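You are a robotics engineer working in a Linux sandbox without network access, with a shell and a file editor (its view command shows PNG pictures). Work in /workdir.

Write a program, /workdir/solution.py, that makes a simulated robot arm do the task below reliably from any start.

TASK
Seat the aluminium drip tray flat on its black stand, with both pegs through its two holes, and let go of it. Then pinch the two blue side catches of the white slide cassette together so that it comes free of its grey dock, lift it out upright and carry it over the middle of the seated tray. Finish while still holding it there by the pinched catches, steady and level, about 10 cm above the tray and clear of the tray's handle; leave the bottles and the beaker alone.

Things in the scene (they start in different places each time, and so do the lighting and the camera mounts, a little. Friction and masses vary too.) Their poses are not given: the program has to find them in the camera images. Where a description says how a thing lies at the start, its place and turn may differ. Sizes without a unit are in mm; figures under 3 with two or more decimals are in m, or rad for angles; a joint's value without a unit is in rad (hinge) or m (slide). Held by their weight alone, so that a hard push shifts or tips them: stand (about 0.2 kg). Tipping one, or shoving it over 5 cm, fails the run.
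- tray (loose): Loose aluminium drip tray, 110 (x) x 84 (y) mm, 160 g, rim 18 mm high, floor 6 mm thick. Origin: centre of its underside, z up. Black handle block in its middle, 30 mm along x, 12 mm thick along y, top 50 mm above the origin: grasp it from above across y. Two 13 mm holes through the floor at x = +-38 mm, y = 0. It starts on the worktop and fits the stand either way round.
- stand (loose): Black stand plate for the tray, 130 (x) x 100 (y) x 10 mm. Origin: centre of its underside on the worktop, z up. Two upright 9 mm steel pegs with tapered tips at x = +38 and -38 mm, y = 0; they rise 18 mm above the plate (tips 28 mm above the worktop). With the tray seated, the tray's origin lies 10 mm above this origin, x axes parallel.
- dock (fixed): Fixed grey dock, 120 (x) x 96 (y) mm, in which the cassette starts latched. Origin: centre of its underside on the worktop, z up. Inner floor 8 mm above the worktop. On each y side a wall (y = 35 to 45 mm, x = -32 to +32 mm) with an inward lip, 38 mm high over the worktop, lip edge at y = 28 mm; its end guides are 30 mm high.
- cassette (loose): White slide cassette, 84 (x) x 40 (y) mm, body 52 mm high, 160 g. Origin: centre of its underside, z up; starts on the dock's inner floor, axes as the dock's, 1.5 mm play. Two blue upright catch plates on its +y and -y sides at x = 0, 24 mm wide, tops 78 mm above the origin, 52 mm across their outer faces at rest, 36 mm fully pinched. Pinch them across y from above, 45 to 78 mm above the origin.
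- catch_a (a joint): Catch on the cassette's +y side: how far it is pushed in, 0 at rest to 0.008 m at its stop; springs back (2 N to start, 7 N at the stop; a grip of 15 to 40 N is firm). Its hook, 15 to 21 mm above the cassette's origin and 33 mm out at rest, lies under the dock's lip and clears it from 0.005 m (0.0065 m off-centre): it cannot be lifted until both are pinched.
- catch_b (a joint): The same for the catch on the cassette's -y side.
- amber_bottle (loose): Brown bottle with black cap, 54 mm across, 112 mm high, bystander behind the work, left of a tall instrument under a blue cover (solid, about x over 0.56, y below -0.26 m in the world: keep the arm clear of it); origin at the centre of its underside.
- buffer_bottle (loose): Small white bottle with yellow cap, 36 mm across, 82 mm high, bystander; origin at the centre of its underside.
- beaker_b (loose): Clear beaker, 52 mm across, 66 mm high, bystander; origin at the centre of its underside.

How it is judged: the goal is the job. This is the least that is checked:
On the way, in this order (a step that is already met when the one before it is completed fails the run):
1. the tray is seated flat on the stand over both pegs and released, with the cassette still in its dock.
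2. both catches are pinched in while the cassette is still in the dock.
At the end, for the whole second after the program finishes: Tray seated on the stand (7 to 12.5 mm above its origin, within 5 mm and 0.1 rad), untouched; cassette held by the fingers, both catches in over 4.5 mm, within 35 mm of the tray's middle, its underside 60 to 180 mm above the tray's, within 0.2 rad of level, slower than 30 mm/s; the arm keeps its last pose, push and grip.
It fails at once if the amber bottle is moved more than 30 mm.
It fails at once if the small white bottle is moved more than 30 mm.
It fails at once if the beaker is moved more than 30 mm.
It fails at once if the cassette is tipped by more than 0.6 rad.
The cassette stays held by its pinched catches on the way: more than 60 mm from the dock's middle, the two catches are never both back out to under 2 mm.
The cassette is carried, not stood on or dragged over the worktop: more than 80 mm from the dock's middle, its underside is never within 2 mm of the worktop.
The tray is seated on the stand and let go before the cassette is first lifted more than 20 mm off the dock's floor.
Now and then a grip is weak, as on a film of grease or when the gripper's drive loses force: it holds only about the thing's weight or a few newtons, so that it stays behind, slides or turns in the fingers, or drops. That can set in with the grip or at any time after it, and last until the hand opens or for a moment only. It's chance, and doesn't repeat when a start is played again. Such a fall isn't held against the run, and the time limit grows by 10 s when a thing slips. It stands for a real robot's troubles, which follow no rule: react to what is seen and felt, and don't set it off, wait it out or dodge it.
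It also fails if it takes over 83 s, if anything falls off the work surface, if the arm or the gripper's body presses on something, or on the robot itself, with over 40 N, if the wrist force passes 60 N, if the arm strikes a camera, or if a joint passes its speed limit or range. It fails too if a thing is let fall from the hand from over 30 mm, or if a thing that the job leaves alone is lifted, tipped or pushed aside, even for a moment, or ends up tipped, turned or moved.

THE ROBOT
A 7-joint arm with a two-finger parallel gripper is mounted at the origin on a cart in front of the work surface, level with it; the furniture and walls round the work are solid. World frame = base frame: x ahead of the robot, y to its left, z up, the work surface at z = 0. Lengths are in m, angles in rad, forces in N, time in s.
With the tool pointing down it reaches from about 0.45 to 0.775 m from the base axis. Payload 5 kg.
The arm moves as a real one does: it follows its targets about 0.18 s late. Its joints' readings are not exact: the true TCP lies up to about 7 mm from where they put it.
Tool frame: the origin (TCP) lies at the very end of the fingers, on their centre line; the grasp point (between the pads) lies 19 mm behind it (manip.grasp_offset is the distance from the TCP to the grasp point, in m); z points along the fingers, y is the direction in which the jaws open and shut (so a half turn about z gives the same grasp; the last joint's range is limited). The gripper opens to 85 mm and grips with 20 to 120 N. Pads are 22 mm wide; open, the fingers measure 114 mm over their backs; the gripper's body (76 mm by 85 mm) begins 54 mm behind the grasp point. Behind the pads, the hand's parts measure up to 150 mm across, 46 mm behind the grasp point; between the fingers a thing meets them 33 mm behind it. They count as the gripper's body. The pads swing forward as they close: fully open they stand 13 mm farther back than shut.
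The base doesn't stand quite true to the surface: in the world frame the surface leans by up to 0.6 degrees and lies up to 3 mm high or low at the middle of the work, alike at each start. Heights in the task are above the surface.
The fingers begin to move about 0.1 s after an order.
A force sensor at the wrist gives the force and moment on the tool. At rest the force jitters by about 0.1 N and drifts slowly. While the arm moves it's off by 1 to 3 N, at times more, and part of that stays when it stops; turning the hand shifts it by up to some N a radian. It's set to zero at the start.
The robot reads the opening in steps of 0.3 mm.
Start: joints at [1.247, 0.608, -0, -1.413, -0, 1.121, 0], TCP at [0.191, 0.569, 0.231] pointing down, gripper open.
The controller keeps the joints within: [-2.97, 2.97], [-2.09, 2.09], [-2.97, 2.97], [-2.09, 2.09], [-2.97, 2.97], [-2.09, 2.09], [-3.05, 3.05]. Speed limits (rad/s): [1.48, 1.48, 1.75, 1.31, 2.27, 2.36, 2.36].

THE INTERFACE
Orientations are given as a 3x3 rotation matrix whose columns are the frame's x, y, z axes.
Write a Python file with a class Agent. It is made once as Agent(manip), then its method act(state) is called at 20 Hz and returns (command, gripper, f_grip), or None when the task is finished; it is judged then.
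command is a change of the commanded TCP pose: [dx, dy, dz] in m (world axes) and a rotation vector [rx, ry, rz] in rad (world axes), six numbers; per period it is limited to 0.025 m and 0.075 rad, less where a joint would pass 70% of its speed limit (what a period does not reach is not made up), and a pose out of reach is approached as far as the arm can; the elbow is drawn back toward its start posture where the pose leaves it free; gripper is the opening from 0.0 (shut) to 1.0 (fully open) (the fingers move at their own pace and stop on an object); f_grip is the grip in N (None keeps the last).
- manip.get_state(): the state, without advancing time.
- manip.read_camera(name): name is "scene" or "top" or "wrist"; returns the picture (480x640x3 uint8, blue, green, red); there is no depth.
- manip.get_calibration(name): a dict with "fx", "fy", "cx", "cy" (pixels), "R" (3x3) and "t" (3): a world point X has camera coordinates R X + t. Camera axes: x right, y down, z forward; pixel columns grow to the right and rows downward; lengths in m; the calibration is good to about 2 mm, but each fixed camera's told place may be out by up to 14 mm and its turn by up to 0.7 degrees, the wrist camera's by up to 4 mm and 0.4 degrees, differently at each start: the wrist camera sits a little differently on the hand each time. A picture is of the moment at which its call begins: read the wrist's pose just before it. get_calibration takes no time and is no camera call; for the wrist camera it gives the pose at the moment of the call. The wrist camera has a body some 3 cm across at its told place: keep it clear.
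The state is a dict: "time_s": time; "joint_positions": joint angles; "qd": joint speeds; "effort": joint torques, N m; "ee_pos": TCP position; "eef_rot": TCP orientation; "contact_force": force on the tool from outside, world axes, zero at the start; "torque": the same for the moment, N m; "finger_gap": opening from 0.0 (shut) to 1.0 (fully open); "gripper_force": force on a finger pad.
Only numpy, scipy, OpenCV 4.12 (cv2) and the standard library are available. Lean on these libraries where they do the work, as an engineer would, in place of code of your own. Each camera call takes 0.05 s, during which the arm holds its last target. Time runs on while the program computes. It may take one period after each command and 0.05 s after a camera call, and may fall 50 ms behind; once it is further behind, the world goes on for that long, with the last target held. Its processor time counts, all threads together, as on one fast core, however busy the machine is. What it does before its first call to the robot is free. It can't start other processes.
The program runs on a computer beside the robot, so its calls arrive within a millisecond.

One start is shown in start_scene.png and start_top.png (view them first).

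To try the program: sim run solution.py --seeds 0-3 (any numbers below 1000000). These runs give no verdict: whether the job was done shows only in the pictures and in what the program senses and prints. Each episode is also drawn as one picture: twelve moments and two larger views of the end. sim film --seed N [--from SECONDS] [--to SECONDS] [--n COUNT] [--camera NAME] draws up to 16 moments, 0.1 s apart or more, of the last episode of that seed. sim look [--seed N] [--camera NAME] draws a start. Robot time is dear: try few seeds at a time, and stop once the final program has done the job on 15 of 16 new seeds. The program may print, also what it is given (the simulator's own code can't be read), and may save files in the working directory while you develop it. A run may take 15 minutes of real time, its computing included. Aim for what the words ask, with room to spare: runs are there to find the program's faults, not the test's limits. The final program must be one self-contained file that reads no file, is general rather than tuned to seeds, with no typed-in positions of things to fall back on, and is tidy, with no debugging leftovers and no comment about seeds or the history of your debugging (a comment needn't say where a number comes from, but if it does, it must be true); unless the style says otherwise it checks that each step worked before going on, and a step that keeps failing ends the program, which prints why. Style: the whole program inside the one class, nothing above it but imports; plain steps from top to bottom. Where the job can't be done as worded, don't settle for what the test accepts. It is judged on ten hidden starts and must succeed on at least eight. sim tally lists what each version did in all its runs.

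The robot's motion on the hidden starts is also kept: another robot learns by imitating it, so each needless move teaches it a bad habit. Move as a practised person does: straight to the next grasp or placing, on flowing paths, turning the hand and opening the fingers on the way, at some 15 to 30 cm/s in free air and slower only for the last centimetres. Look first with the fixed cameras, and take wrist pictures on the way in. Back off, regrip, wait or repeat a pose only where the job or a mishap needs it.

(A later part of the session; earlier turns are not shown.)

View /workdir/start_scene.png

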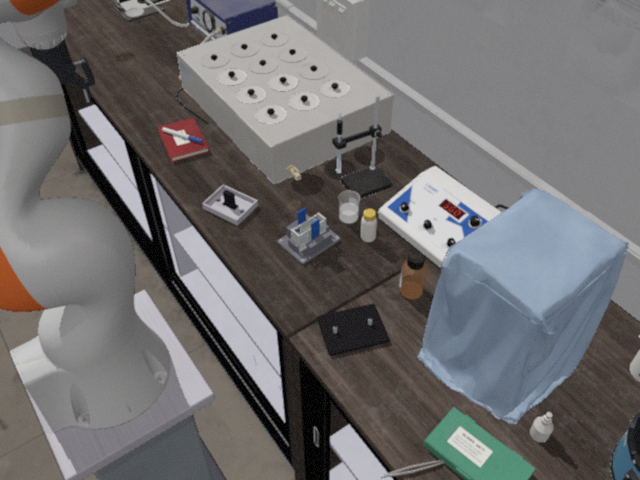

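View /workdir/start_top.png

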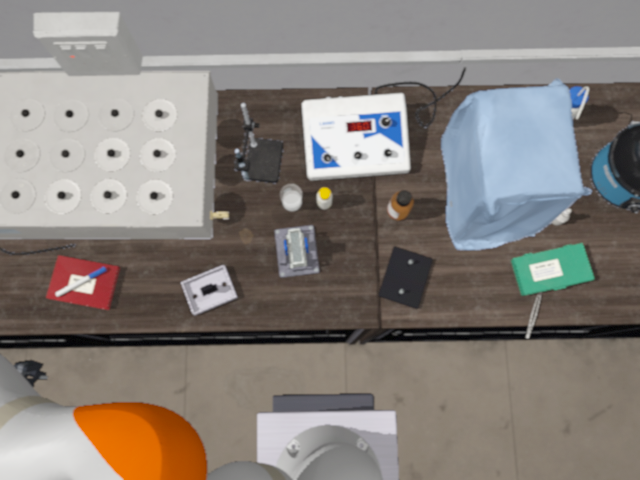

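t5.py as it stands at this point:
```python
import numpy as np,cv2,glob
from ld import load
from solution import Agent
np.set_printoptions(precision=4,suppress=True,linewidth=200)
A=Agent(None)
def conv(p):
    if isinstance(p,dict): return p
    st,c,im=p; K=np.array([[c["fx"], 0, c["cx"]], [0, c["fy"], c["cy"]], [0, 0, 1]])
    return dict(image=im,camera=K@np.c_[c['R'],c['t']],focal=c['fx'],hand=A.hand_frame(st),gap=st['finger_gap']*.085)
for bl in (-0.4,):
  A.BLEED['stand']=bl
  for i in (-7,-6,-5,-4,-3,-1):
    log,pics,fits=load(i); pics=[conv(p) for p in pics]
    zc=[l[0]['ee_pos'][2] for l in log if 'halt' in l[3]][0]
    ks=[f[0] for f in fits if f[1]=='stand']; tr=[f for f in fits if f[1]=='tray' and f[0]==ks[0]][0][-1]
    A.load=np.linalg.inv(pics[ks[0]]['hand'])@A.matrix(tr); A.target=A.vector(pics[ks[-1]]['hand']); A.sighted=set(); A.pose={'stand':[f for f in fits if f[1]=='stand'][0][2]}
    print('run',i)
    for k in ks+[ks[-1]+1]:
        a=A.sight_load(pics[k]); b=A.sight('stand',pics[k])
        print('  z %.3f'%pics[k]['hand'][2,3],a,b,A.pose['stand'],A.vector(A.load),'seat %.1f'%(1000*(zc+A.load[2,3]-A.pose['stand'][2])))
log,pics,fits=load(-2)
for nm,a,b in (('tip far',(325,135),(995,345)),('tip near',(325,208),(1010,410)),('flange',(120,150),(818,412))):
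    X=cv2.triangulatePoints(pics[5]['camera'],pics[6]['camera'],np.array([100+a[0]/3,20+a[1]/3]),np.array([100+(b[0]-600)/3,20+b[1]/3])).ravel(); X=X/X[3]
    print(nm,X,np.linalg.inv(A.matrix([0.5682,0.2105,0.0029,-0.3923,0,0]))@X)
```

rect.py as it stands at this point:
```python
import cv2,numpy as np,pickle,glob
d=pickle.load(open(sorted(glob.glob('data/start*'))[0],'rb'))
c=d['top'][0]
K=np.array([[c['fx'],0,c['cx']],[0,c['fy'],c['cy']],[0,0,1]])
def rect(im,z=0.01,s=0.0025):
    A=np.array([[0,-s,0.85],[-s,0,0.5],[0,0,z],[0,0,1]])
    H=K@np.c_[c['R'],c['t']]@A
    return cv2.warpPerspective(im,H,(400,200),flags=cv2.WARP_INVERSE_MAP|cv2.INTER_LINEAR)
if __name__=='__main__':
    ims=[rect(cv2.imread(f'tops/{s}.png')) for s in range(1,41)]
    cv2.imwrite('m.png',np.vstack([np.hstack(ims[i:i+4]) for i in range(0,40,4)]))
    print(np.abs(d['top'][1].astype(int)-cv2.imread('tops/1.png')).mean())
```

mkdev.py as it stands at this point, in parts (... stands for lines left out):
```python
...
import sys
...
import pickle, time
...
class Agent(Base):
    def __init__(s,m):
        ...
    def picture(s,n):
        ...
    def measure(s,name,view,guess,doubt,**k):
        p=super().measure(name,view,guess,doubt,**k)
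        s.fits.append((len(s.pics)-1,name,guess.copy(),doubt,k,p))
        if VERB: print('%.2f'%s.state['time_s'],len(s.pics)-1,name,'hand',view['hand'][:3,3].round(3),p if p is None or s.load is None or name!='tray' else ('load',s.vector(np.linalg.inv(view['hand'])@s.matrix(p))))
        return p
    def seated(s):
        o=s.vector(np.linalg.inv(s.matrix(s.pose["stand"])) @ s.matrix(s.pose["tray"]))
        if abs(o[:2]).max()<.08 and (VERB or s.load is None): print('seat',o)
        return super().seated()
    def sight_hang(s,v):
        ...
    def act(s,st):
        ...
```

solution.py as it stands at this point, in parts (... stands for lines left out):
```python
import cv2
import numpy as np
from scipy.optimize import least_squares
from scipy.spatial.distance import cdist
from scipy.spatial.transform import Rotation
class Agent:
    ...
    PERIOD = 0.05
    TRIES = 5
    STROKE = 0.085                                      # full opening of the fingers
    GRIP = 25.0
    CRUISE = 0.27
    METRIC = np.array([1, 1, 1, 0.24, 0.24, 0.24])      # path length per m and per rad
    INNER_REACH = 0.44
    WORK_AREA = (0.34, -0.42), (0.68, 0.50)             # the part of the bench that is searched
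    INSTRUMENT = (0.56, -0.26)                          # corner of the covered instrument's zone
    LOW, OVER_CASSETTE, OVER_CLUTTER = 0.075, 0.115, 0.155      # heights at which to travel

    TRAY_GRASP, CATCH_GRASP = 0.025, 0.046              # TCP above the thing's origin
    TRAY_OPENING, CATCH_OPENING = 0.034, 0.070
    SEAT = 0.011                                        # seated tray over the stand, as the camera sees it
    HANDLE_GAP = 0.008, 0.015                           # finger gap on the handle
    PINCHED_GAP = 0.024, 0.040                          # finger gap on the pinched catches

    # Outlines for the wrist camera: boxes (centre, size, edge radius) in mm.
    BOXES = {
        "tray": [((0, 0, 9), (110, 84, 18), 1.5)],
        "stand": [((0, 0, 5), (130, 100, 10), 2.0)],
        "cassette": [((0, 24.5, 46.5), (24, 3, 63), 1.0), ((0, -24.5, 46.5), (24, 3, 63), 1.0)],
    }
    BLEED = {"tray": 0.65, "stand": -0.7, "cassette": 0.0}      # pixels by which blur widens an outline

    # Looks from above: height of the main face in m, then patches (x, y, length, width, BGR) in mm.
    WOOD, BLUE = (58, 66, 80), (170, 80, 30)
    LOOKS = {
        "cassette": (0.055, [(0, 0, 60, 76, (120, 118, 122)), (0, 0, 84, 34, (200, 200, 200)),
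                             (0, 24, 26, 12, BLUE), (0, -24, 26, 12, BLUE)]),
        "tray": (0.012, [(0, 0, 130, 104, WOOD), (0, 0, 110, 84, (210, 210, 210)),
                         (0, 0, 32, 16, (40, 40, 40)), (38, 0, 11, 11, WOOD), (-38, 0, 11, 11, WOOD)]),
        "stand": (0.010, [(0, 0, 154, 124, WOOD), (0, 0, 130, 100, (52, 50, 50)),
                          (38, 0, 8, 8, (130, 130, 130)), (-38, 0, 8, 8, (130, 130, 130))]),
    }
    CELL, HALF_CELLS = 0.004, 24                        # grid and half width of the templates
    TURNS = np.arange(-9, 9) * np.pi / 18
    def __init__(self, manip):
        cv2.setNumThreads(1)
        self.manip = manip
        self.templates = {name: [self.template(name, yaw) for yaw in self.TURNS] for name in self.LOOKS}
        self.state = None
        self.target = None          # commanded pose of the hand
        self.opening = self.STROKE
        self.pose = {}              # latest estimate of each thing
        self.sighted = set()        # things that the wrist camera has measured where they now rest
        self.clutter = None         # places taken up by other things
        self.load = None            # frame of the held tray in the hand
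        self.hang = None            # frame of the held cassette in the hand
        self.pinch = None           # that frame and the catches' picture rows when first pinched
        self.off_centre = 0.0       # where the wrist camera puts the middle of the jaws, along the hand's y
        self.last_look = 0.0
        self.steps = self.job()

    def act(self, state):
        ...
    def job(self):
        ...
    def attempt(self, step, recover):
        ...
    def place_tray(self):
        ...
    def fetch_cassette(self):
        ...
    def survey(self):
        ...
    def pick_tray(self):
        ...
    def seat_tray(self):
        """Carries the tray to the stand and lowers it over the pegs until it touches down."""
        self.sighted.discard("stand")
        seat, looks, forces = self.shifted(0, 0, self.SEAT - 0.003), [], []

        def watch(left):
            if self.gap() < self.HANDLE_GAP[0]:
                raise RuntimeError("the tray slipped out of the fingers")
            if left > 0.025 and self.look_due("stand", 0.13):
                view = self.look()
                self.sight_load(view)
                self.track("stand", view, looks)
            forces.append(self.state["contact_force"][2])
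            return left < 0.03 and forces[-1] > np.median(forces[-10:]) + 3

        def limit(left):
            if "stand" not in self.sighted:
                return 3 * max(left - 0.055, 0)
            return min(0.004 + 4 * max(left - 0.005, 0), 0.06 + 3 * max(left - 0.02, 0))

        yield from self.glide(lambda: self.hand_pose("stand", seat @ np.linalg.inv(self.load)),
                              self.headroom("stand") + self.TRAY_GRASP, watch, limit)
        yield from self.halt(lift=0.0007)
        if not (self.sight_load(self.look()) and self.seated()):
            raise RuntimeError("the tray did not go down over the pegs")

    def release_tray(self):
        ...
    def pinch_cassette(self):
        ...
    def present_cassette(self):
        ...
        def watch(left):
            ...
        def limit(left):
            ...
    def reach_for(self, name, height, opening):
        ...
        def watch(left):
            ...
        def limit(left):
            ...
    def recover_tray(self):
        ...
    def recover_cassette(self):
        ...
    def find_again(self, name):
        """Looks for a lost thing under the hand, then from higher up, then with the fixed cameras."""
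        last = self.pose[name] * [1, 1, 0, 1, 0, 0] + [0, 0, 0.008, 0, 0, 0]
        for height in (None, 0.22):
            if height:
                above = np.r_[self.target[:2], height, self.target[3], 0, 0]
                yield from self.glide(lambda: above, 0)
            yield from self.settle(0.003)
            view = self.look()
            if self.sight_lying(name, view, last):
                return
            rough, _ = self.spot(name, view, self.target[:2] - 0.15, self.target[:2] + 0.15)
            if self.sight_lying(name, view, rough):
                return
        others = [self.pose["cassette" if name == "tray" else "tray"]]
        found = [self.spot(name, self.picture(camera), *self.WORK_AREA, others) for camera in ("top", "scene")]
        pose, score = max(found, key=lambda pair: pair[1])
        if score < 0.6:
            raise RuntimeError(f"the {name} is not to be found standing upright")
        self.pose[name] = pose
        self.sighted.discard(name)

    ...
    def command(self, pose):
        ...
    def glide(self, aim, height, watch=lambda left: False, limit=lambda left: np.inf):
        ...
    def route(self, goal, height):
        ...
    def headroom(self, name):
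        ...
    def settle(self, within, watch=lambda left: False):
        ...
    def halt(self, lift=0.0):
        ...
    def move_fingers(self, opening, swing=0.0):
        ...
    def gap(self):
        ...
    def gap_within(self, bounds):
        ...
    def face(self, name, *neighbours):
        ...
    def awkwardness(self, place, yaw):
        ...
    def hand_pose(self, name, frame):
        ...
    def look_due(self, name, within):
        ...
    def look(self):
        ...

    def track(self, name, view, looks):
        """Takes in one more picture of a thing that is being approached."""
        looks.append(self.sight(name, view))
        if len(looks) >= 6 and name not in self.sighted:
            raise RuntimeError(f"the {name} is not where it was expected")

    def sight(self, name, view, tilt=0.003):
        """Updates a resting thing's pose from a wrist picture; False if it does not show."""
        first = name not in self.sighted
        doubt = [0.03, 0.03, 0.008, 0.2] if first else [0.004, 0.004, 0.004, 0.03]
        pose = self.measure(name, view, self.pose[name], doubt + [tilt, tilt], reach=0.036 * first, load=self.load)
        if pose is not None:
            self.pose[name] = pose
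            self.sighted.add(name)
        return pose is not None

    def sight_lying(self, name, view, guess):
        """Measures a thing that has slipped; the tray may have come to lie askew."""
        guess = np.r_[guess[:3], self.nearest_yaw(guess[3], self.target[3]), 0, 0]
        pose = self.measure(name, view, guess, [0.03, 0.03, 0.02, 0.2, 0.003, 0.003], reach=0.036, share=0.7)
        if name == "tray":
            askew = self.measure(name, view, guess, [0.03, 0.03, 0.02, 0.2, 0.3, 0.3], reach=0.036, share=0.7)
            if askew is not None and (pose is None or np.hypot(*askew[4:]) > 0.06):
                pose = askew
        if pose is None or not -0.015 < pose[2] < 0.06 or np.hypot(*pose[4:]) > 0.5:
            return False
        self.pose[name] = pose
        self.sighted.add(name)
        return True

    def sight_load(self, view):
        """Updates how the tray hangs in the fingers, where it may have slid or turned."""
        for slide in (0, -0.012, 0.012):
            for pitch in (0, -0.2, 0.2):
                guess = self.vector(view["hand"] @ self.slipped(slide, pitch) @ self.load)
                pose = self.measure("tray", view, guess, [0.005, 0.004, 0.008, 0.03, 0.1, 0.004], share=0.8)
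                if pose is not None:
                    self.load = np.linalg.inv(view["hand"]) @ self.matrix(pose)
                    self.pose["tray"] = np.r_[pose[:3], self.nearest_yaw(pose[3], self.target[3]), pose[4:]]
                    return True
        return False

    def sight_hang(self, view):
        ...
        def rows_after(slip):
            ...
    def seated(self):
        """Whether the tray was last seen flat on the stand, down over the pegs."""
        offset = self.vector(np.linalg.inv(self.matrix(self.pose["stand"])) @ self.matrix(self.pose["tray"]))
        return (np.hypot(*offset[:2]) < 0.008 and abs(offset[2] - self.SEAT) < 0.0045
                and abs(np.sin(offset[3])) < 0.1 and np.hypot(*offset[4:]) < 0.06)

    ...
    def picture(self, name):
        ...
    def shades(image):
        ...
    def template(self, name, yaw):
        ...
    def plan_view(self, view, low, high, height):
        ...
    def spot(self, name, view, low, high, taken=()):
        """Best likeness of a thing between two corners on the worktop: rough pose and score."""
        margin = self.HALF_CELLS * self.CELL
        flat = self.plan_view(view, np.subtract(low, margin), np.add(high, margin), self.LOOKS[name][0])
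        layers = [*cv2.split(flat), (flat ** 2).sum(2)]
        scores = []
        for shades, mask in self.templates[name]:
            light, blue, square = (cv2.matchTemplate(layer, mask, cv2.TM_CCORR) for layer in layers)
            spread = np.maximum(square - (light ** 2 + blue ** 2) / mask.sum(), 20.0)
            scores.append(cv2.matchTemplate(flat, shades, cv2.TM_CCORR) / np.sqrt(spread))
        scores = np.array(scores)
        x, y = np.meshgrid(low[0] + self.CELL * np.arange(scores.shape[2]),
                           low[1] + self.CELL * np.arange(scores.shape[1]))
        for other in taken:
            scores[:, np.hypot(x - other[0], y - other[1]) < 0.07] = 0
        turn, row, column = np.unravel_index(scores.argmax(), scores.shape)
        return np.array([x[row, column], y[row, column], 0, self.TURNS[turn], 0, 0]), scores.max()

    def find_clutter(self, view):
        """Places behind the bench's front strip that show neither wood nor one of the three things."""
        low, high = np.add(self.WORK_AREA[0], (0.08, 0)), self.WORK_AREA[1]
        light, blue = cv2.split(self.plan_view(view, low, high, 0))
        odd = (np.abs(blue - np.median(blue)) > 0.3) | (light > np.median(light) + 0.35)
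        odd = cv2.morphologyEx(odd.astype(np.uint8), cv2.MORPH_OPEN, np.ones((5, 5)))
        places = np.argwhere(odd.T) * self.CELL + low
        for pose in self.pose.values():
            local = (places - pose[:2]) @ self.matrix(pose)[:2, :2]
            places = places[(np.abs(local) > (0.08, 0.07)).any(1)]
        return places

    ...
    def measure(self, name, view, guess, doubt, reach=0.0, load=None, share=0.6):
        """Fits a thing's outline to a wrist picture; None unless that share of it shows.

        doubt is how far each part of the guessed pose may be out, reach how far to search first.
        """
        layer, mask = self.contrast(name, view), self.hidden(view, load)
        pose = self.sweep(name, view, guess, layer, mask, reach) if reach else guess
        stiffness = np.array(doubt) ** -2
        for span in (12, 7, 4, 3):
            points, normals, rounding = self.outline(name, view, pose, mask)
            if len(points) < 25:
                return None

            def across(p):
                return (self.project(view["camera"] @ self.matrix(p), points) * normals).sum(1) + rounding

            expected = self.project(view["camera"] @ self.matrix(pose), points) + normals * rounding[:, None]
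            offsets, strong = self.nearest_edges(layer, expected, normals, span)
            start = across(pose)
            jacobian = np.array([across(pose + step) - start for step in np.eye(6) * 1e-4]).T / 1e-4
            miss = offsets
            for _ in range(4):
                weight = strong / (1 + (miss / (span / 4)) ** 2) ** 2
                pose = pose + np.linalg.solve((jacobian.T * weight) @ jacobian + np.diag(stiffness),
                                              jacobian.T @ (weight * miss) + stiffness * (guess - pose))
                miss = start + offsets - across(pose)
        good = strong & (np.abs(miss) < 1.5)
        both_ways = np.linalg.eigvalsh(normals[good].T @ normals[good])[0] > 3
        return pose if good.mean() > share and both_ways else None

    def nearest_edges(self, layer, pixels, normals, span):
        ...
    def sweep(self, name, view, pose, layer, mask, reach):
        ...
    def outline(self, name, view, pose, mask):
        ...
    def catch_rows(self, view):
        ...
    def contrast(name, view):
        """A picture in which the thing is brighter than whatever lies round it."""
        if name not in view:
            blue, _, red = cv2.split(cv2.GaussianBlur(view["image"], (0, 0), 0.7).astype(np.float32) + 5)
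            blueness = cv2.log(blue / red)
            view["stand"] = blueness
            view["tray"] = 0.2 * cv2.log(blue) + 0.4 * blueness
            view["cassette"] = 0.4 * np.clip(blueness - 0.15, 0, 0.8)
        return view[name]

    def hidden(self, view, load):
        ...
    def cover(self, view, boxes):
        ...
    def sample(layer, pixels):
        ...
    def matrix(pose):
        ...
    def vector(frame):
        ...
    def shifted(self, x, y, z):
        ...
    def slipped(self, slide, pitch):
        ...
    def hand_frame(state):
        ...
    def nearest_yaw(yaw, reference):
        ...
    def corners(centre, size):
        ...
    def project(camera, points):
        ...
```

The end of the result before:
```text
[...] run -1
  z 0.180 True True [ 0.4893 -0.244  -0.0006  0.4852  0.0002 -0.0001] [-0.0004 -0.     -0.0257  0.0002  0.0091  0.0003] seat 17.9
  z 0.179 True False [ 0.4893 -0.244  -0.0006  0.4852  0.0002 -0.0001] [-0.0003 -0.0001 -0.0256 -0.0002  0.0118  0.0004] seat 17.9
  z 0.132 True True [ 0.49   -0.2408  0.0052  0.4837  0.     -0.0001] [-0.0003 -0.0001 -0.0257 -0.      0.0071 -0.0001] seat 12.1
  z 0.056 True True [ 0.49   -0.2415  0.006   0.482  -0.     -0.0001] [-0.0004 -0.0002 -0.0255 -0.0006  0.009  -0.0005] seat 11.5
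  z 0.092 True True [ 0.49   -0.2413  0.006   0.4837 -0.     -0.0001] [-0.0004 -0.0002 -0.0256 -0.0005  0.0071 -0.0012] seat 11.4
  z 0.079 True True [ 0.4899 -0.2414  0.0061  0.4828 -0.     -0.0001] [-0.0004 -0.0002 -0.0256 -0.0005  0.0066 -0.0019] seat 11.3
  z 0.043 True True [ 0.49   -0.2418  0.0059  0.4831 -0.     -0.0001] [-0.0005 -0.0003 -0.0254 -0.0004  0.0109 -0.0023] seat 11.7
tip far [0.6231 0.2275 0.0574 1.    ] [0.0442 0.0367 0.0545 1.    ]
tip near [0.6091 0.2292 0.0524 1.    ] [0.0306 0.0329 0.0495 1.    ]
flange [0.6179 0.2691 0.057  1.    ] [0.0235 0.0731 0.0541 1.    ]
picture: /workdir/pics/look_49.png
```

```bash
cd /workdir; sed -i 's/"stand": -0.7/"stand": -0.4/; s/SEAT = 0.011  /SEAT = 0.0115 /' solution.py; time (for s in $(seq 41 240); do p=$(sim look --seed $s --camera top | awk '{print $2}'); mv $p tops/$s.png; done); cat > t6.py <<'E'
import cv2,numpy as np
from solution import Agent
from rect import c,d,rect
class M:
    get_state=lambda s:d['state']; get_calibration=lambda s,n:c; read_camera=lambda s,n:s.im
m=M(); A=Agent(m); out=[]; sc=[]; n=[]
for s in range(1,241):
    m.im=cv2.imread(f'tops/{s}.png'); A.pose={}; v=A.picture('top'); r=[]
    for k in A.LOOKS:
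        A.pose[k],x=A.spot(k,v,(0.30,-0.42),(0.68,0.5),A.pose.values()); r.append(x)
    sc.append(r)
    if min(r)<0.75: print(s,r)
    low=np.array((0.42,-0.42))
    light,blue=cv2.split(A.plan_view(v,low,(0.68,0.5),0.055))
    odd=(light>np.median(light)+0.6)&(np.abs(blue-np.median(blue))<0.3)
    odd=cv2.morphologyEx(odd.astype(np.uint8),cv2.MORPH_OPEN,np.ones((2,4)))
    P=np.argwhere(odd.T)*A.CELL+low; n.append((len(P),((P[:,1]>.18)&(P[:,1]<.33)).sum()))
    for k,p in A.pose.items():
        L=(P-p[:2])@A.matrix(p)[:2,:2]; gap=(np.abs(L)-(0.055,0.042)).max(1)
        if len(P) and gap.min()<0.015:
            print(s,k,p[[0,1,3]].round(2),'gap %.3f'%gap.min(),L[gap.argmin()].round(3))
            im=rect(m.im,0.055)
            for x,y in P: cv2.circle(im,(int((0.5-y)/.0025),int((.85-x)/.0025)),0,(0,0,255))
            out.append(cv2.putText(im,str(s),(5,20),0,.6,(0,255,255),2))
n=np.array(n); print(np.min(sc,0),np.percentile(n[:,1],[0,5,50,100]),(n[:,0]>n[:,1]).sum())
out+=[out[0]*0]*(-len(out)%4)
cv2.imwrite('m.png',np.vstack([np.hstack(out[i:i+4]) for i in range(0,len(out),4)]))
E
python3 t6.py
cat > t7.py <<'E'
exec(open('t5.py').read().split('for bl')[0])
log,pics,fits=load(-6); v=conv(pics[8]); p=[f for f in fits if f[0]==8 and f[1]=='tray'][0][-1]
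pts,nr,ro=A.outline('tray',v,p,A.hidden(v,None)); e=A.project(v['camera']@A.matrix(p),pts)+nr*ro[:,None]
o,s=A.nearest_edges(A.contrast('tray',v),e,nr,4); print(o.round(1),s*1)
im=cv2.resize(v['image'],None,fx=5,fy=5,interpolation=cv2.INTER_CUBIC)
for q in e: cv2.circle(im,tuple(np.round(q*5+2).astype(int)),2,(0,0,255),-1)
cv2.imwrite('m2.png',im[650:1500,850:2250])
E
python3 t7.py
```

View /workdir/m.png

View /workdir/m2.png

```text
6 tray [ 0.57  0.03 -0.52] gap -0.022 [-0.03  0.02]
26 cassette [0.48 0.02 0.17] gap -0.026 [-0.022  0.016]
31 [np.float32(0.87732583), np.float32(0.91685957), np.float32(0.7465341)]
33 tray [0.44 0.35 0.52] gap -0.032 [ 0.017 -0.01 ]
41 cassette [ 0.39 -0.2   0.35] gap -0.024 [ 0.031 -0.007]
41 tray [0.46 0.06 1.4 ] gap -0.039 [-0.016 -0.003]
49 tray [ 0.47 -0.21 -0.52] gap -0.041 [ 0.014 -0.001]
54 cassette [0.42 0.09 0.  ] gap -0.042 [0. 0.]
54 tray [ 0.55 -0.2   1.22] gap -0.042 [-0.013 -0.   ]
57 tray [ 0.42 -0.03 -0.7 ] gap -0.024 [-0.015  0.018]
63 cassette [0.5  0.04 0.  ] gap -0.034 [-0.02  -0.008]
71 [np.float32(0.8867247), np.float32(0.9422091), np.float32(0.53834563)]
72 cassette [ 0.43  0.4  -0.35] gap -0.023 [ 0.032 -0.018]
78 cassette [0.46 0.02 0.35] gap -0.039 [0.014 0.003]
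78 tray [ 0.43  0.37 -0.17] gap -0.036 [-0.013  0.006]
79 cassette [ 0.49  0.08 -0.52] gap -0.029 [-0.026 -0.011]
80 cassette [0.48 0.08 0.17] gap -0.042 [0. 0.]
80 tray [ 0.44  0.24 -1.4 ] gap -0.035 [-0.02   0.003]
86 cassette [ 0.44 -0.   -0.17] gap -0.041 [-0.008 -0.001]
95 tray [ 0.4   0.06 -0.17] gap -0.035 [0.02  0.003]
96 cassette [ 0.49  0.1  -0.17] gap -0.038 [ 0.001 -0.004]
97 cassette [0.46 0.24 0.52] gap -0.041 [-0.009  0.001]
97 tray [ 0.48 -0.12 -1.57] gap -0.042 [ 0.012 -0.   ]
119 [np.float32(0.89231944), np.float32(0.9056785), np.float32(0.74990326)]
121 cassette [0.39 0.38 0.17] gap -0.023 [ 0.032 -0.006]
121 tray [ 0.54 -0.18 -0.87] gap -0.031 [ 0.024 -0.009]
138 cassette [ 0.44 -0.16  0.52] gap -0.041 [-0.014 -0.001]
138 tray [0.39 0.22 0.35] gap -0.029 [ 0.026 -0.01 ]
160 tray [ 0.44 -0.02 -1.4 ] gap -0.039 [ 0.016 -0.003]
165 cassette [0.52 0.14 0.52] gap -0.030 [-0.021  0.012]
173 tray [ 0.41 -0.13  0.35] gap -0.042 [ 0.013 -0.   ]
174 tray [ 0.44  0.04 -1.4 ] gap -0.033 [0.022 0.008]
178 [np.float32(0.8295664), np.float32(0.94678277), np.float32(0.73674196)]
184 cassette [0.51 0.16 0.17] gap -0.039 [ 0.016 -0.003]
194 tray [ 0.49  0.1  -1.57] gap -0.026 [ 0.02  -0.016]
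196 tray [ 0.4   0.39 -1.22] gap -0.026 [0.027 0.016]
206 tray [ 0.52 -0.18 -1.57] gap -0.034 [ 0.016 -0.008]
222 cassette [0.49 0.02 0.35] gap -0.029 [-0.025  0.013]
222 tray [ 0.4  -0.22 -1.05] gap -0.031 [0.024 0.009]
231 cassette [0.5  0.05 0.  ] gap -0.031 [-0.024 -0.008]
231 tray [ 0.5  -0.2   0.35] gap -0.039 [-0.016  0.002]
[0.8226177  0.86886126 0.53834563] [  0.   0.   0. 505.] 96
[-0.3 -1.3 -0.1  0.  -0.2  0.1  0.2 -0.  -0.2 -0.   0.2 -0.1 -0.2 -0.1  0.1  0.  -0.2 -0.1  0.2  0.1 -0.2 -0.1  0.1  0.2  0.2 -0.1 -0.1  0.2  0.1 -0.2 -0.1  0.2  0.3  0.2  0.   0.1  0.3  0.3  0.2
  0.   0.2  0.3  0.2 -0.3 -0.3 -0.2 -0.1 -0.2 -0.3 -0.3 -0.1  0.  -0.1 -0.  -0.3 -0.2 -0.3 -0.1 -0.2 -0.2  0.1  0.2 -0.2 -0.1  0.1  0.1 -0.1 -0.1  0.2  0.1 -0.1 -0.1  0.2  0.1 -0.2 -0.1  0.2 -0.2
 -0.1  0.1  0.3  0.2  0.2  0.3  0.2  0.2  0.3  0.3  0.  -0.1  0.2  0.1 -0.2  0.1  0.1 -0.2 -0.1  0.2 -0.1 -0.2  0.2 -0.1 -0.2 -0.  -0.1 -0.3 -1.6 -0.3 -0.6  1.1  1.2 -0.   0.1  0.1  0.1  0.2  0.2
 -0.1 -0.1 -0.  -0.1 -0.1 -0.2 -0.2 -0.2  0.1  0.1 -0.  -0.1  0.2 -0.  -0.2 -0.2 -0.2  0.1 -0.   0.  -0.1 -0.1 -0.1  0.   0.1 -0.   0.  -0.1 -0.2 -0.2 -0.3 -0.1 -0.1  0.1  0.2  0.2  0.3  0.3  0.3
  0.2  0.3  0.2  0.2  0.1  0.1  0.2  0.2  0.2  0.1  0.3  0.2  0.3  0.2  0.3  0.3  0.3  0.3  0.2  0.2  1.3  1.3 -0.3] [1 1 1 1 1 1 1 1 1 1 1 1 1 1 1 1 1 1 1 1 1 1 1 1 1 1 1 1 1 1 1 1 1 1 1 1 1 1 1 1 1 1 1 1 1 1 1 1 1 1 1 1 1 1 1 1 1 1 1 1 1 1 1 1 1 1 1 1 1 1 1 1 1 1 1 1 1 1 1 1 1 1 1 1 1 1 1 1 1 1 1 1 1 1 1 1 1 1 1
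 1 1 1 1 1 1 1 1 1 1 1 1 1 1 1 1 1 1 1 1 1 1 1 1 1 1 1 1 1 0 1 1 0 0 0 0 0 0 0 0 0 0 0 0 0 0 0 0 0 0 0 0 0 0 0 0 0 0 0 0 0 0 0 0 0 0 0 0 0 0 0 0 0 0 0 0 1 1 1 1]

real	9m2.237s
user	0m7.118s
sys	0m1.918s
```

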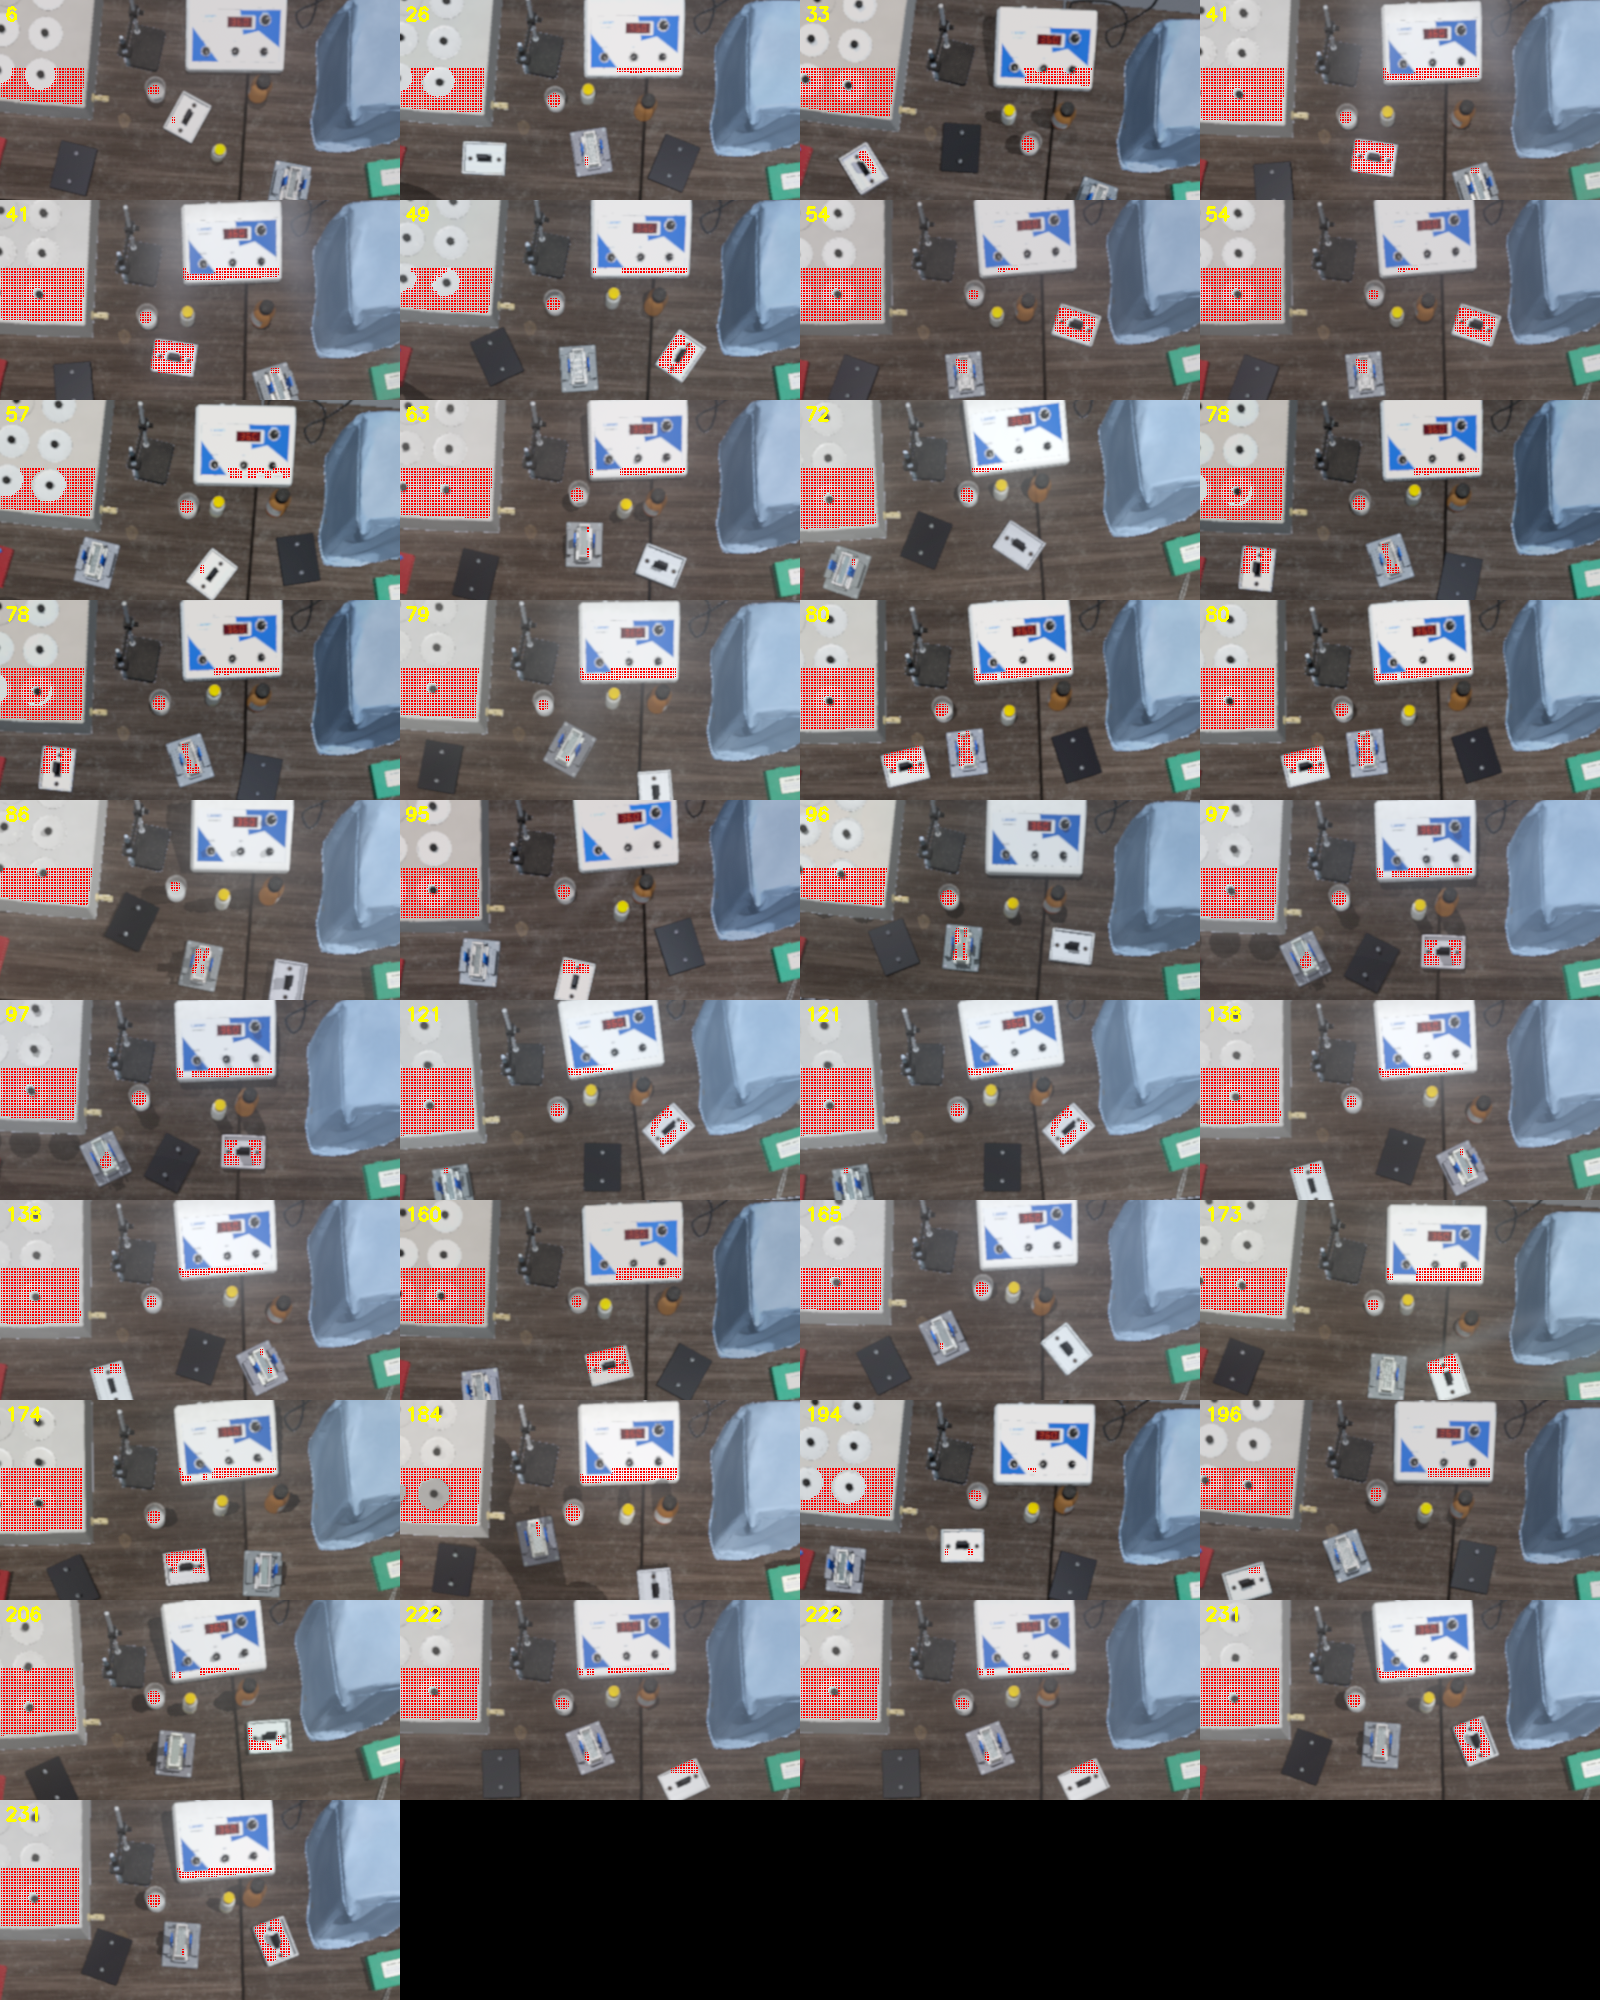

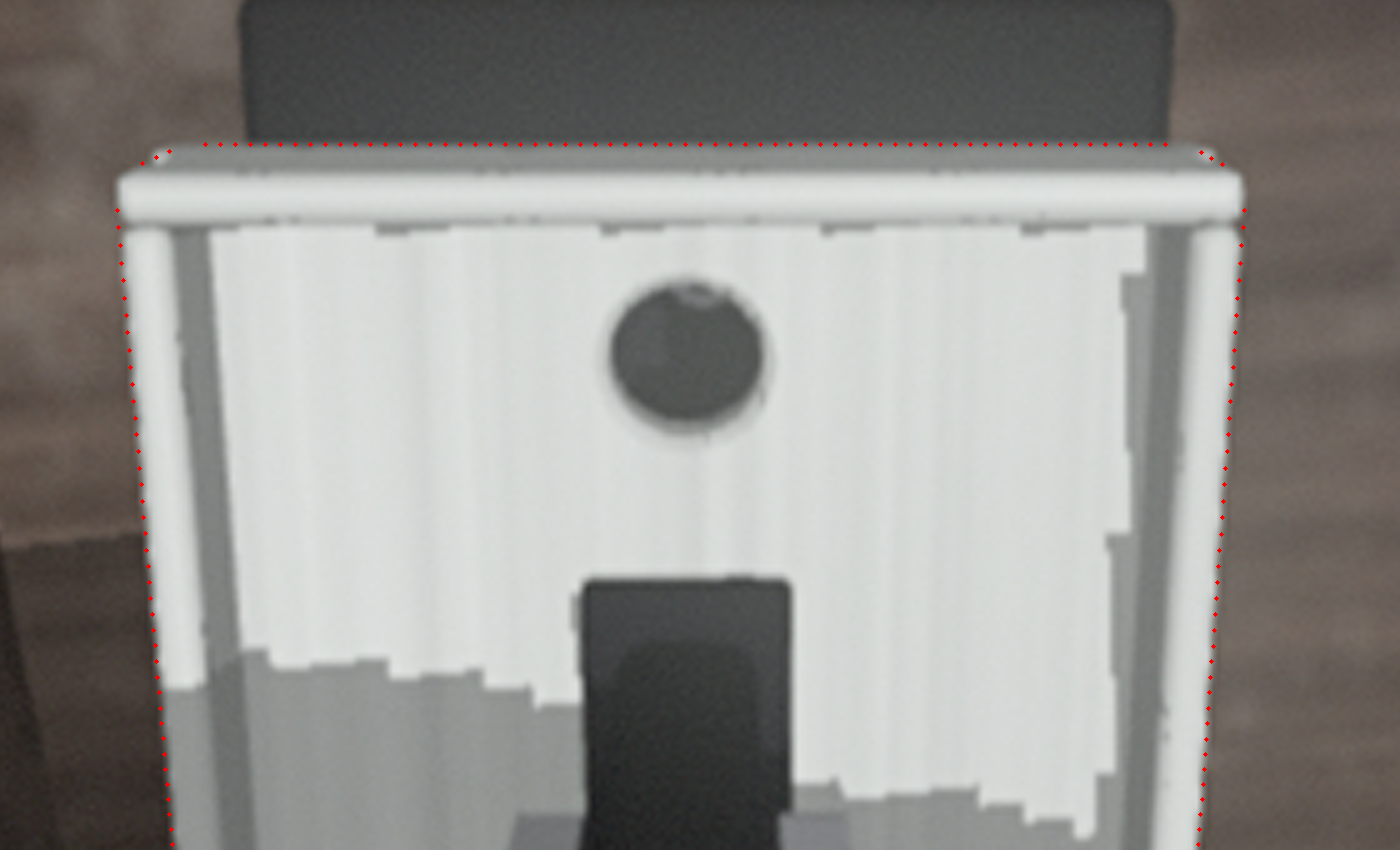

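```bash
cd /workdir; sed -i 's/view\["tray"\] = 0.2 \* cv2.log(blue) + 0.4 \* blueness/view["tray"] = 0.4 * (cv2.log(blue) + blueness)/' solution.py
sed -i 's/odd=(light>np.median(light)+0.6)&(np.abs(blue-np.median(blue))<0.3)/odd=(light>np.median(light)+0.4)\&(blue<np.median(blue)-0.02)/; s/np.ones((2,4))/np.ones((2,2))/; s/gap.min()<0.015/gap.min()<0.02/' t6.py; python3 t6.py
python3 - <<'E'
import cv2,numpy as np
from solution import Agent
from rect import c,d
class M:
    get_state=lambda s:d['state']; get_calibration=lambda s,n:c; read_camera=lambda s,n:s.im
m=M(); A=Agent(m); o=[]
for s in (71,31,178,41):
    m.im=cv2.imread(f'tops/{s}.png'); v=A.picture('top'); print(A.spot('stand',v,(0.30,-0.42),(0.68,0.5)))
    f=A.plan_view(v,(0.25,-0.5),(0.8,0.55),0.01).transpose(1,0,2)[::-1,::-1]
    g=lambda x:cv2.cvtColor(cv2.resize(np.clip(x,0,255).astype(np.uint8),(580,330)),cv2.COLOR_GRAY2BGR)
    o.append(np.hstack([cv2.resize(m.im[130:350,120:500],(580,330)),g((f[...,0]-3.5)*120),g(f[...,1]*128+180)]))
cv2.imwrite('m2.png',np.vstack(o))
E
```

View /workdir/m.png

View /workdir/m2.png

```text
21 stand [ 0.52  0.22 -0.52] gap 0.003 [0.03  0.045]
31 [np.float32(0.87732583), np.float32(0.91685957), np.float32(0.7465341)]
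71 [np.float32(0.8867247), np.float32(0.9422091), np.float32(0.53834563)]
114 stand [0.52 0.18 0.  ] gap 0.017 [0.072 0.056]
119 [np.float32(0.89231944), np.float32(0.9056785), np.float32(0.74990326)]
123 cassette [ 0.51  0.21 -0.35] gap 0.017 [0.068 0.059]
139 cassette [ 0.48  0.21 -0.52] gap 0.019 [0.066 0.061]
178 [np.float32(0.8295664), np.float32(0.94678277), np.float32(0.73674196)]
[0.8226177  0.86886126 0.53834563] [16. 20. 31. 44.] 103
(array([ 0.432     , -0.28      ,  0.        , -0.52359878,  0.        ,
        0.        ]), np.float32(0.53834563))
(array([ 0.516     ,  0.084     ,  0.        , -0.34906585,  0.        ,
        0.        ]), np.float32(0.7465341))
(array([ 0.428     , -0.272     ,  0.        ,  0.17453293,  0.        ,
        0.        ]), np.float32(0.73674196))
(array([0.384, 0.324, 0.   , 0.   , 0.   , 0.   ]), np.float32(0.89728767))
```

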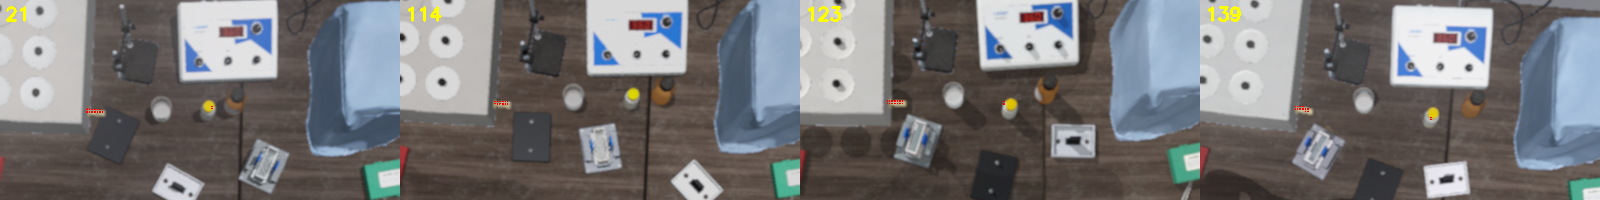

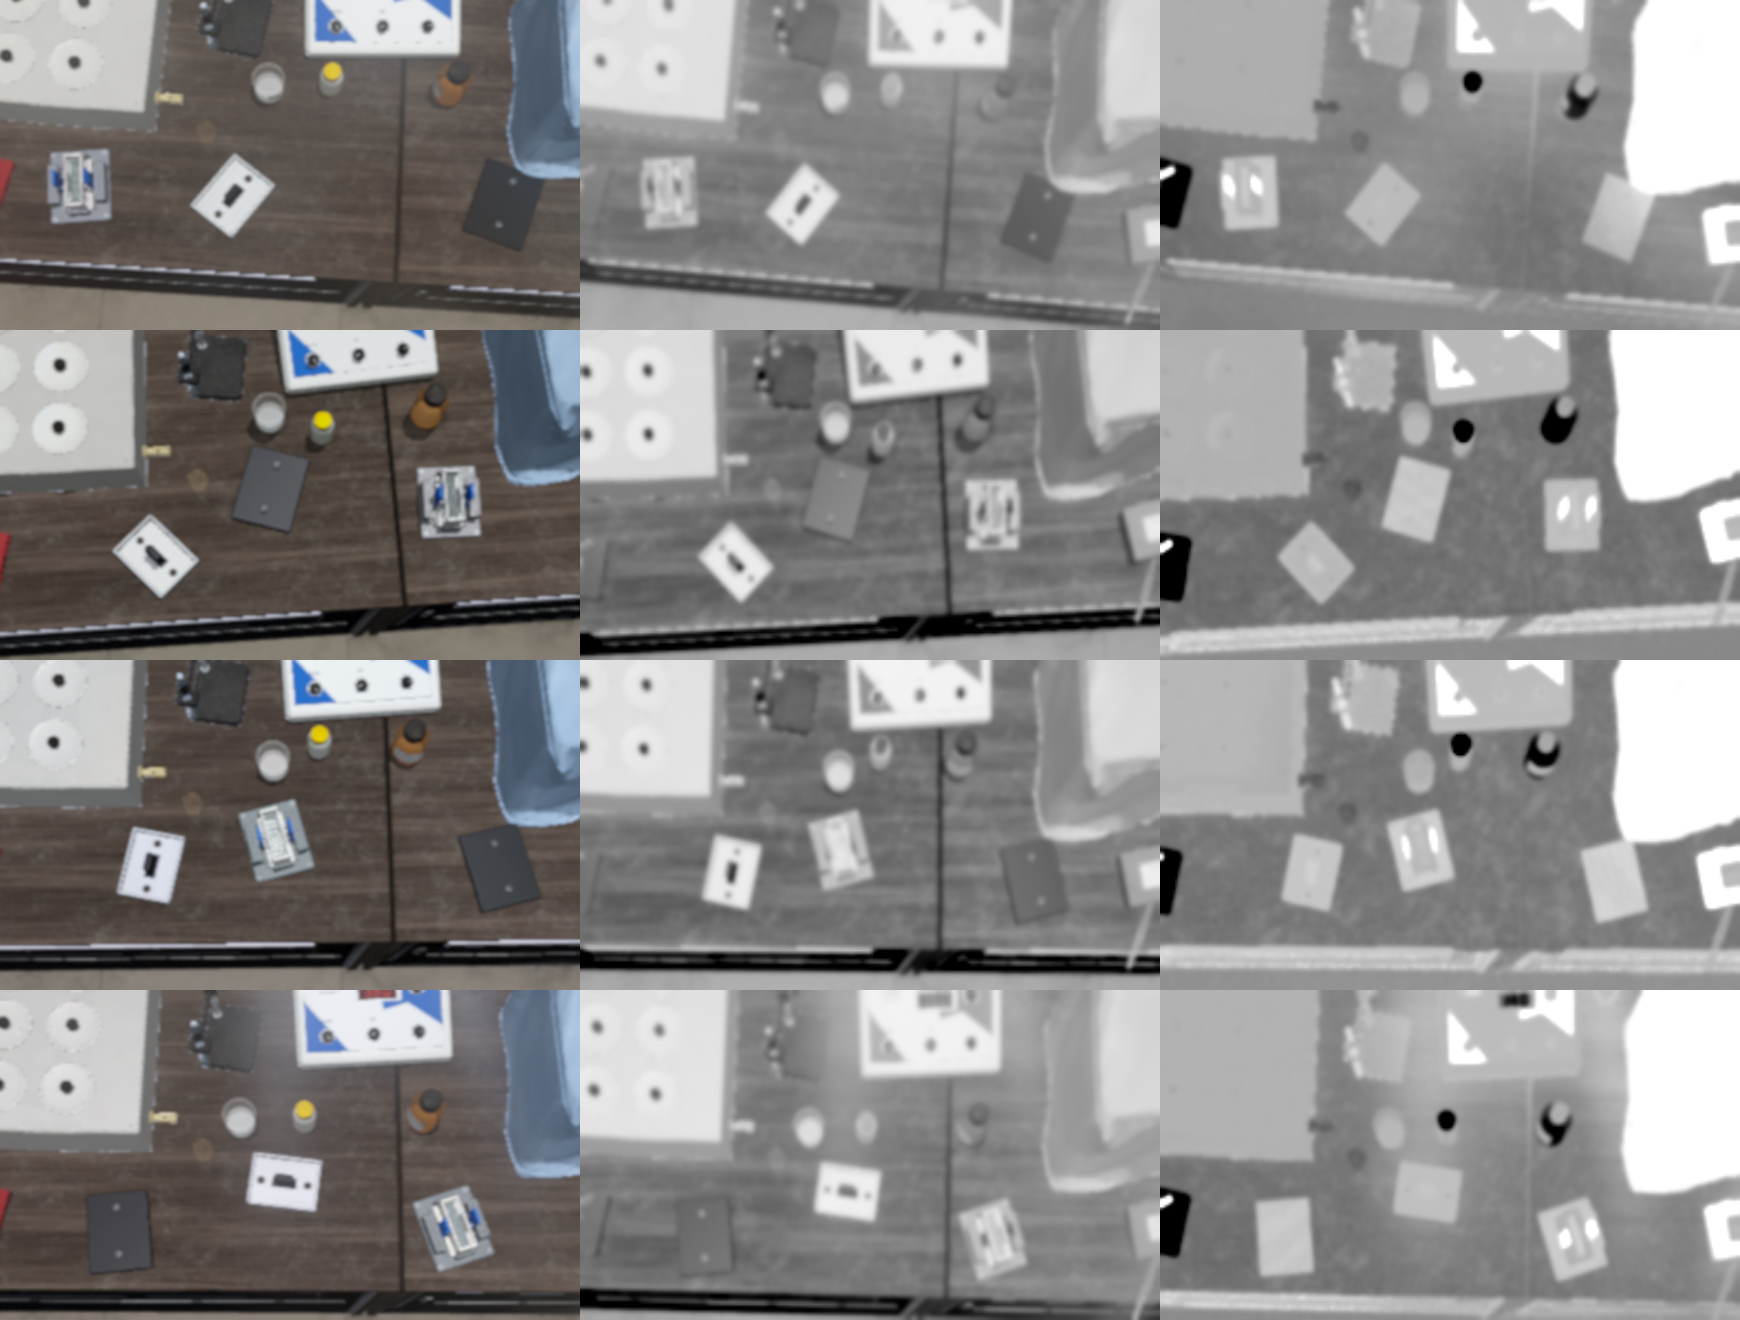

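```bash
cd /workdir; python3 - <<'E'
s=open('solution.py').read()
def rep(a,b,n=1):
    global s
    assert s.count(a)==n,(a,s.count(a))
    s=s.replace(a,b)
rep('''        self.sighted = set()        # things that the wrist camera has measured where they now rest''','''        self.sighted = {}           # things that the wrist camera has measured, with the doubt in their height''')
rep('self.sighted.discard("stand")','self.sighted.pop("stand", None)')
rep('self.sighted.discard(name)','self.sighted.pop(name, None)')
rep('''            return min(0.004 + 4 * max(left - 0.005, 0), 0.06 + 3 * max(left - 0.02, 0))''','''            creep = 0.004 + 2 * self.sighted["stand"]
            return min(0.004 + 4 * max(left - creep, 0), 0.06 + 3 * max(left - 0.02, 0))''')
rep('''                raise RuntimeError("the tray slipped out of the fingers")
''','''                raise RuntimeError("the tray slipped out of the fingers")
            if self.load[2, 2] < np.cos(0.3):
                raise RuntimeError("the tray has turned too far in the fingers")
''')
rep('''        pose = self.measure(name, view, self.pose[name], doubt + [tilt, tilt], reach=0.036 * first, load=self.load)
        if pose is not None:
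            self.pose[name] = pose
            self.sighted.add(name)
        return pose is not None
''','''        fit = self.measure(name, view, self.pose[name], doubt + [tilt, tilt], reach=0.036 * first, load=self.load)
        if fit:
            self.pose[name], self.sighted[name] = fit
        return fit is not None
''')
rep('def sight(self, name, view, tilt=0.003)','def sight(self, name, view, tilt=0.001)')
rep('''        pose = self.measure(name, view, guess, [0.03, 0.03, 0.02, 0.2, 0.003, 0.003], reach=0.036, share=0.7)''','''        fit = self.measure(name, view, guess, [0.03, 0.03, 0.02, 0.2, 0.001, 0.001], reach=0.036, share=0.7)''')
rep('''            if askew is not None and (pose is None or np.hypot(*askew[4:]) > 0.06):
                pose = askew
        if pose is None or not -0.015 < pose[2] < 0.06 or np.hypot(*pose[4:]) > 0.5:
            return False
        self.pose[name] = pose
        self.sighted.add(name)
''','''            if askew and (not fit or np.hypot(*askew[0][4:]) > 0.06):
                fit = askew
        if not fit or not -0.015 < fit[0][2] < 0.06 or np.hypot(*fit[0][4:]) > 0.5:
            return False
        self.pose[name], self.sighted[name] = fit
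''')
rep('''                pose = self.measure("tray", view, guess, [0.005, 0.004, 0.008, 0.03, 0.1, 0.004], share=0.8)
                if pose is not None:
''','''                fit = self.measure("tray", view, guess, [0.005, 0.004, 0.008, 0.03, 0.1, 0.001],
                                   share=0.9 if slide or pitch else 0.8)
                if fit:
                    pose = fit[0]
''')
rep('''        return (np.hypot(*offset[:2]) < 0.008 and abs(offset[2] - self.SEAT) < 0.0045''','''        slack = 0.004 + self.sighted.get("stand", 0)
        return (np.hypot(*offset[:2]) < 0.008 and abs(offset[2] - self.SEAT) < slack''')
rep('''        """Fits a thing's outline to a wrist picture; None unless that share of it shows.

        doubt is how far each part of the guessed pose may be out, reach how far to search first.
''','''        """Fits a thing's outline to a wrist picture: its pose and the doubt left in its height.

        doubt is how far each part of the guessed pose may be out and reach how far to search first.
        Gives None unless the stated share of the outline shows.
''')
rep('''                pose = pose + np.linalg.solve((jacobian.T * weight) @ jacobian + np.diag(stiffness),
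                                              jacobian.T @ (weight * miss) + stiffness * (guess - pose))
''','''                covariance = np.linalg.inv((jacobian.T * weight) @ jacobian + np.diag(stiffness))
                pose = pose + covariance @ (jacobian.T @ (weight * miss) + stiffness * (guess - pose))
''')
rep('return pose if good.mean()','return (pose, np.sqrt(covariance[2, 2])) if good.mean()')
rep('''        layers = [*cv2.split''','''        if name == "stand":     # bright or blue neighbours would outweigh its faint contrast
            wood = np.median(flat, (0, 1))
            flat[(flat > wood + (0.5, 1.1)).any(2)] = wood
        layers = [*cv2.split''')
rep('WORK_AREA = (0.34, -0.42)','WORK_AREA = (0.32, -0.42)')
rep('(0.08, 0)), self.WORK_AREA[1]','(0.1, 0)), self.WORK_AREA[1]')
open('solution.py','w').write(s)
s=open('mkdev.py').read()
rep('''        p=super().measure(name,view,guess,doubt,**k)
''','''        r=super().measure(name,view,guess,doubt,**k); p=r and r[0]
''')
rep("        return p\n","        return r\n")
rep("print('seat',o)","print('seat',o,s.sighted.get('stand'))")
open('mkdev.py','w').write(s)
E
cat > t8.py <<'E'
import cv2,numpy as np
from solution import Agent
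from rect import c,d
class M:
    get_state=lambda s:d['state']; get_calibration=lambda s,n:c; read_camera=lambda s,n:s.im
m=M(); A=Agent(m); R=[]
for s in range(1,241):
    m.im=cv2.imread(f'tops/{s}.png'); A.pose={}; v=A.picture('top')
    for k in A.LOOKS: A.pose[k],x=A.spot(k,v,*A.WORK_AREA,A.pose.values())
    R.append((x,A.spot(k,v,*A.WORK_AREA,A.pose.values())[1],s))
    for k,p in A.pose.items():
        q=p+[0.025,0,0,0,0,0]
        if k!='tray' and A.awkwardness(q,q[3])>1: print('crowded',s,k,q[[0,1,3]].round(2))
print(sorted(R)[:5],sorted(R,key=lambda r:-r[1])[:3])
E
python3 t8.py; python3 t5.py | head -44 | grep -v 'z 0.1[78]'
```

```text
crowded 55 cassette [ 0.49 -0.27 -0.17]
crowded 102 stand [ 0.53 -0.25  0.  ]
crowded 130 stand [ 0.49 -0.26  0.17]
crowded 240 cassette [ 0.47 -0.23 -0.17]
[(np.float32(0.6621843), np.float32(0.59374243), 71), (np.float32(0.74649686), np.float32(0.3714103), 31), (np.float32(0.7498726), np.float32(0.34044617), 119), (np.float32(0.79265857), np.float32(0.33662024), 204), (np.float32(0.8056641), np.float32(0.3202442), 15)] [(np.float32(0.9108432), np.float32(0.6441296), 99), (np.float32(0.9506307), np.float32(0.62423384), 43), (np.float32(0.88117564), np.float32(0.6239788), 8)]
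run -7
Traceback (most recent call last):
  File "/workdir/t5.py", line 19, in <module>
    a=A.sight_load(pics[k]); b=A.sight('stand',pics[k])
                               ~~~~~~~^^^^^^^^^^^^^^^^^
  File "/workdir/solution.py", line 407, in sight
    self.pose[name], self.sighted[name] = fit
                     ~~~~~~~~~~~~^^^^^^
TypeError: 'set' object does not support item assignment
```

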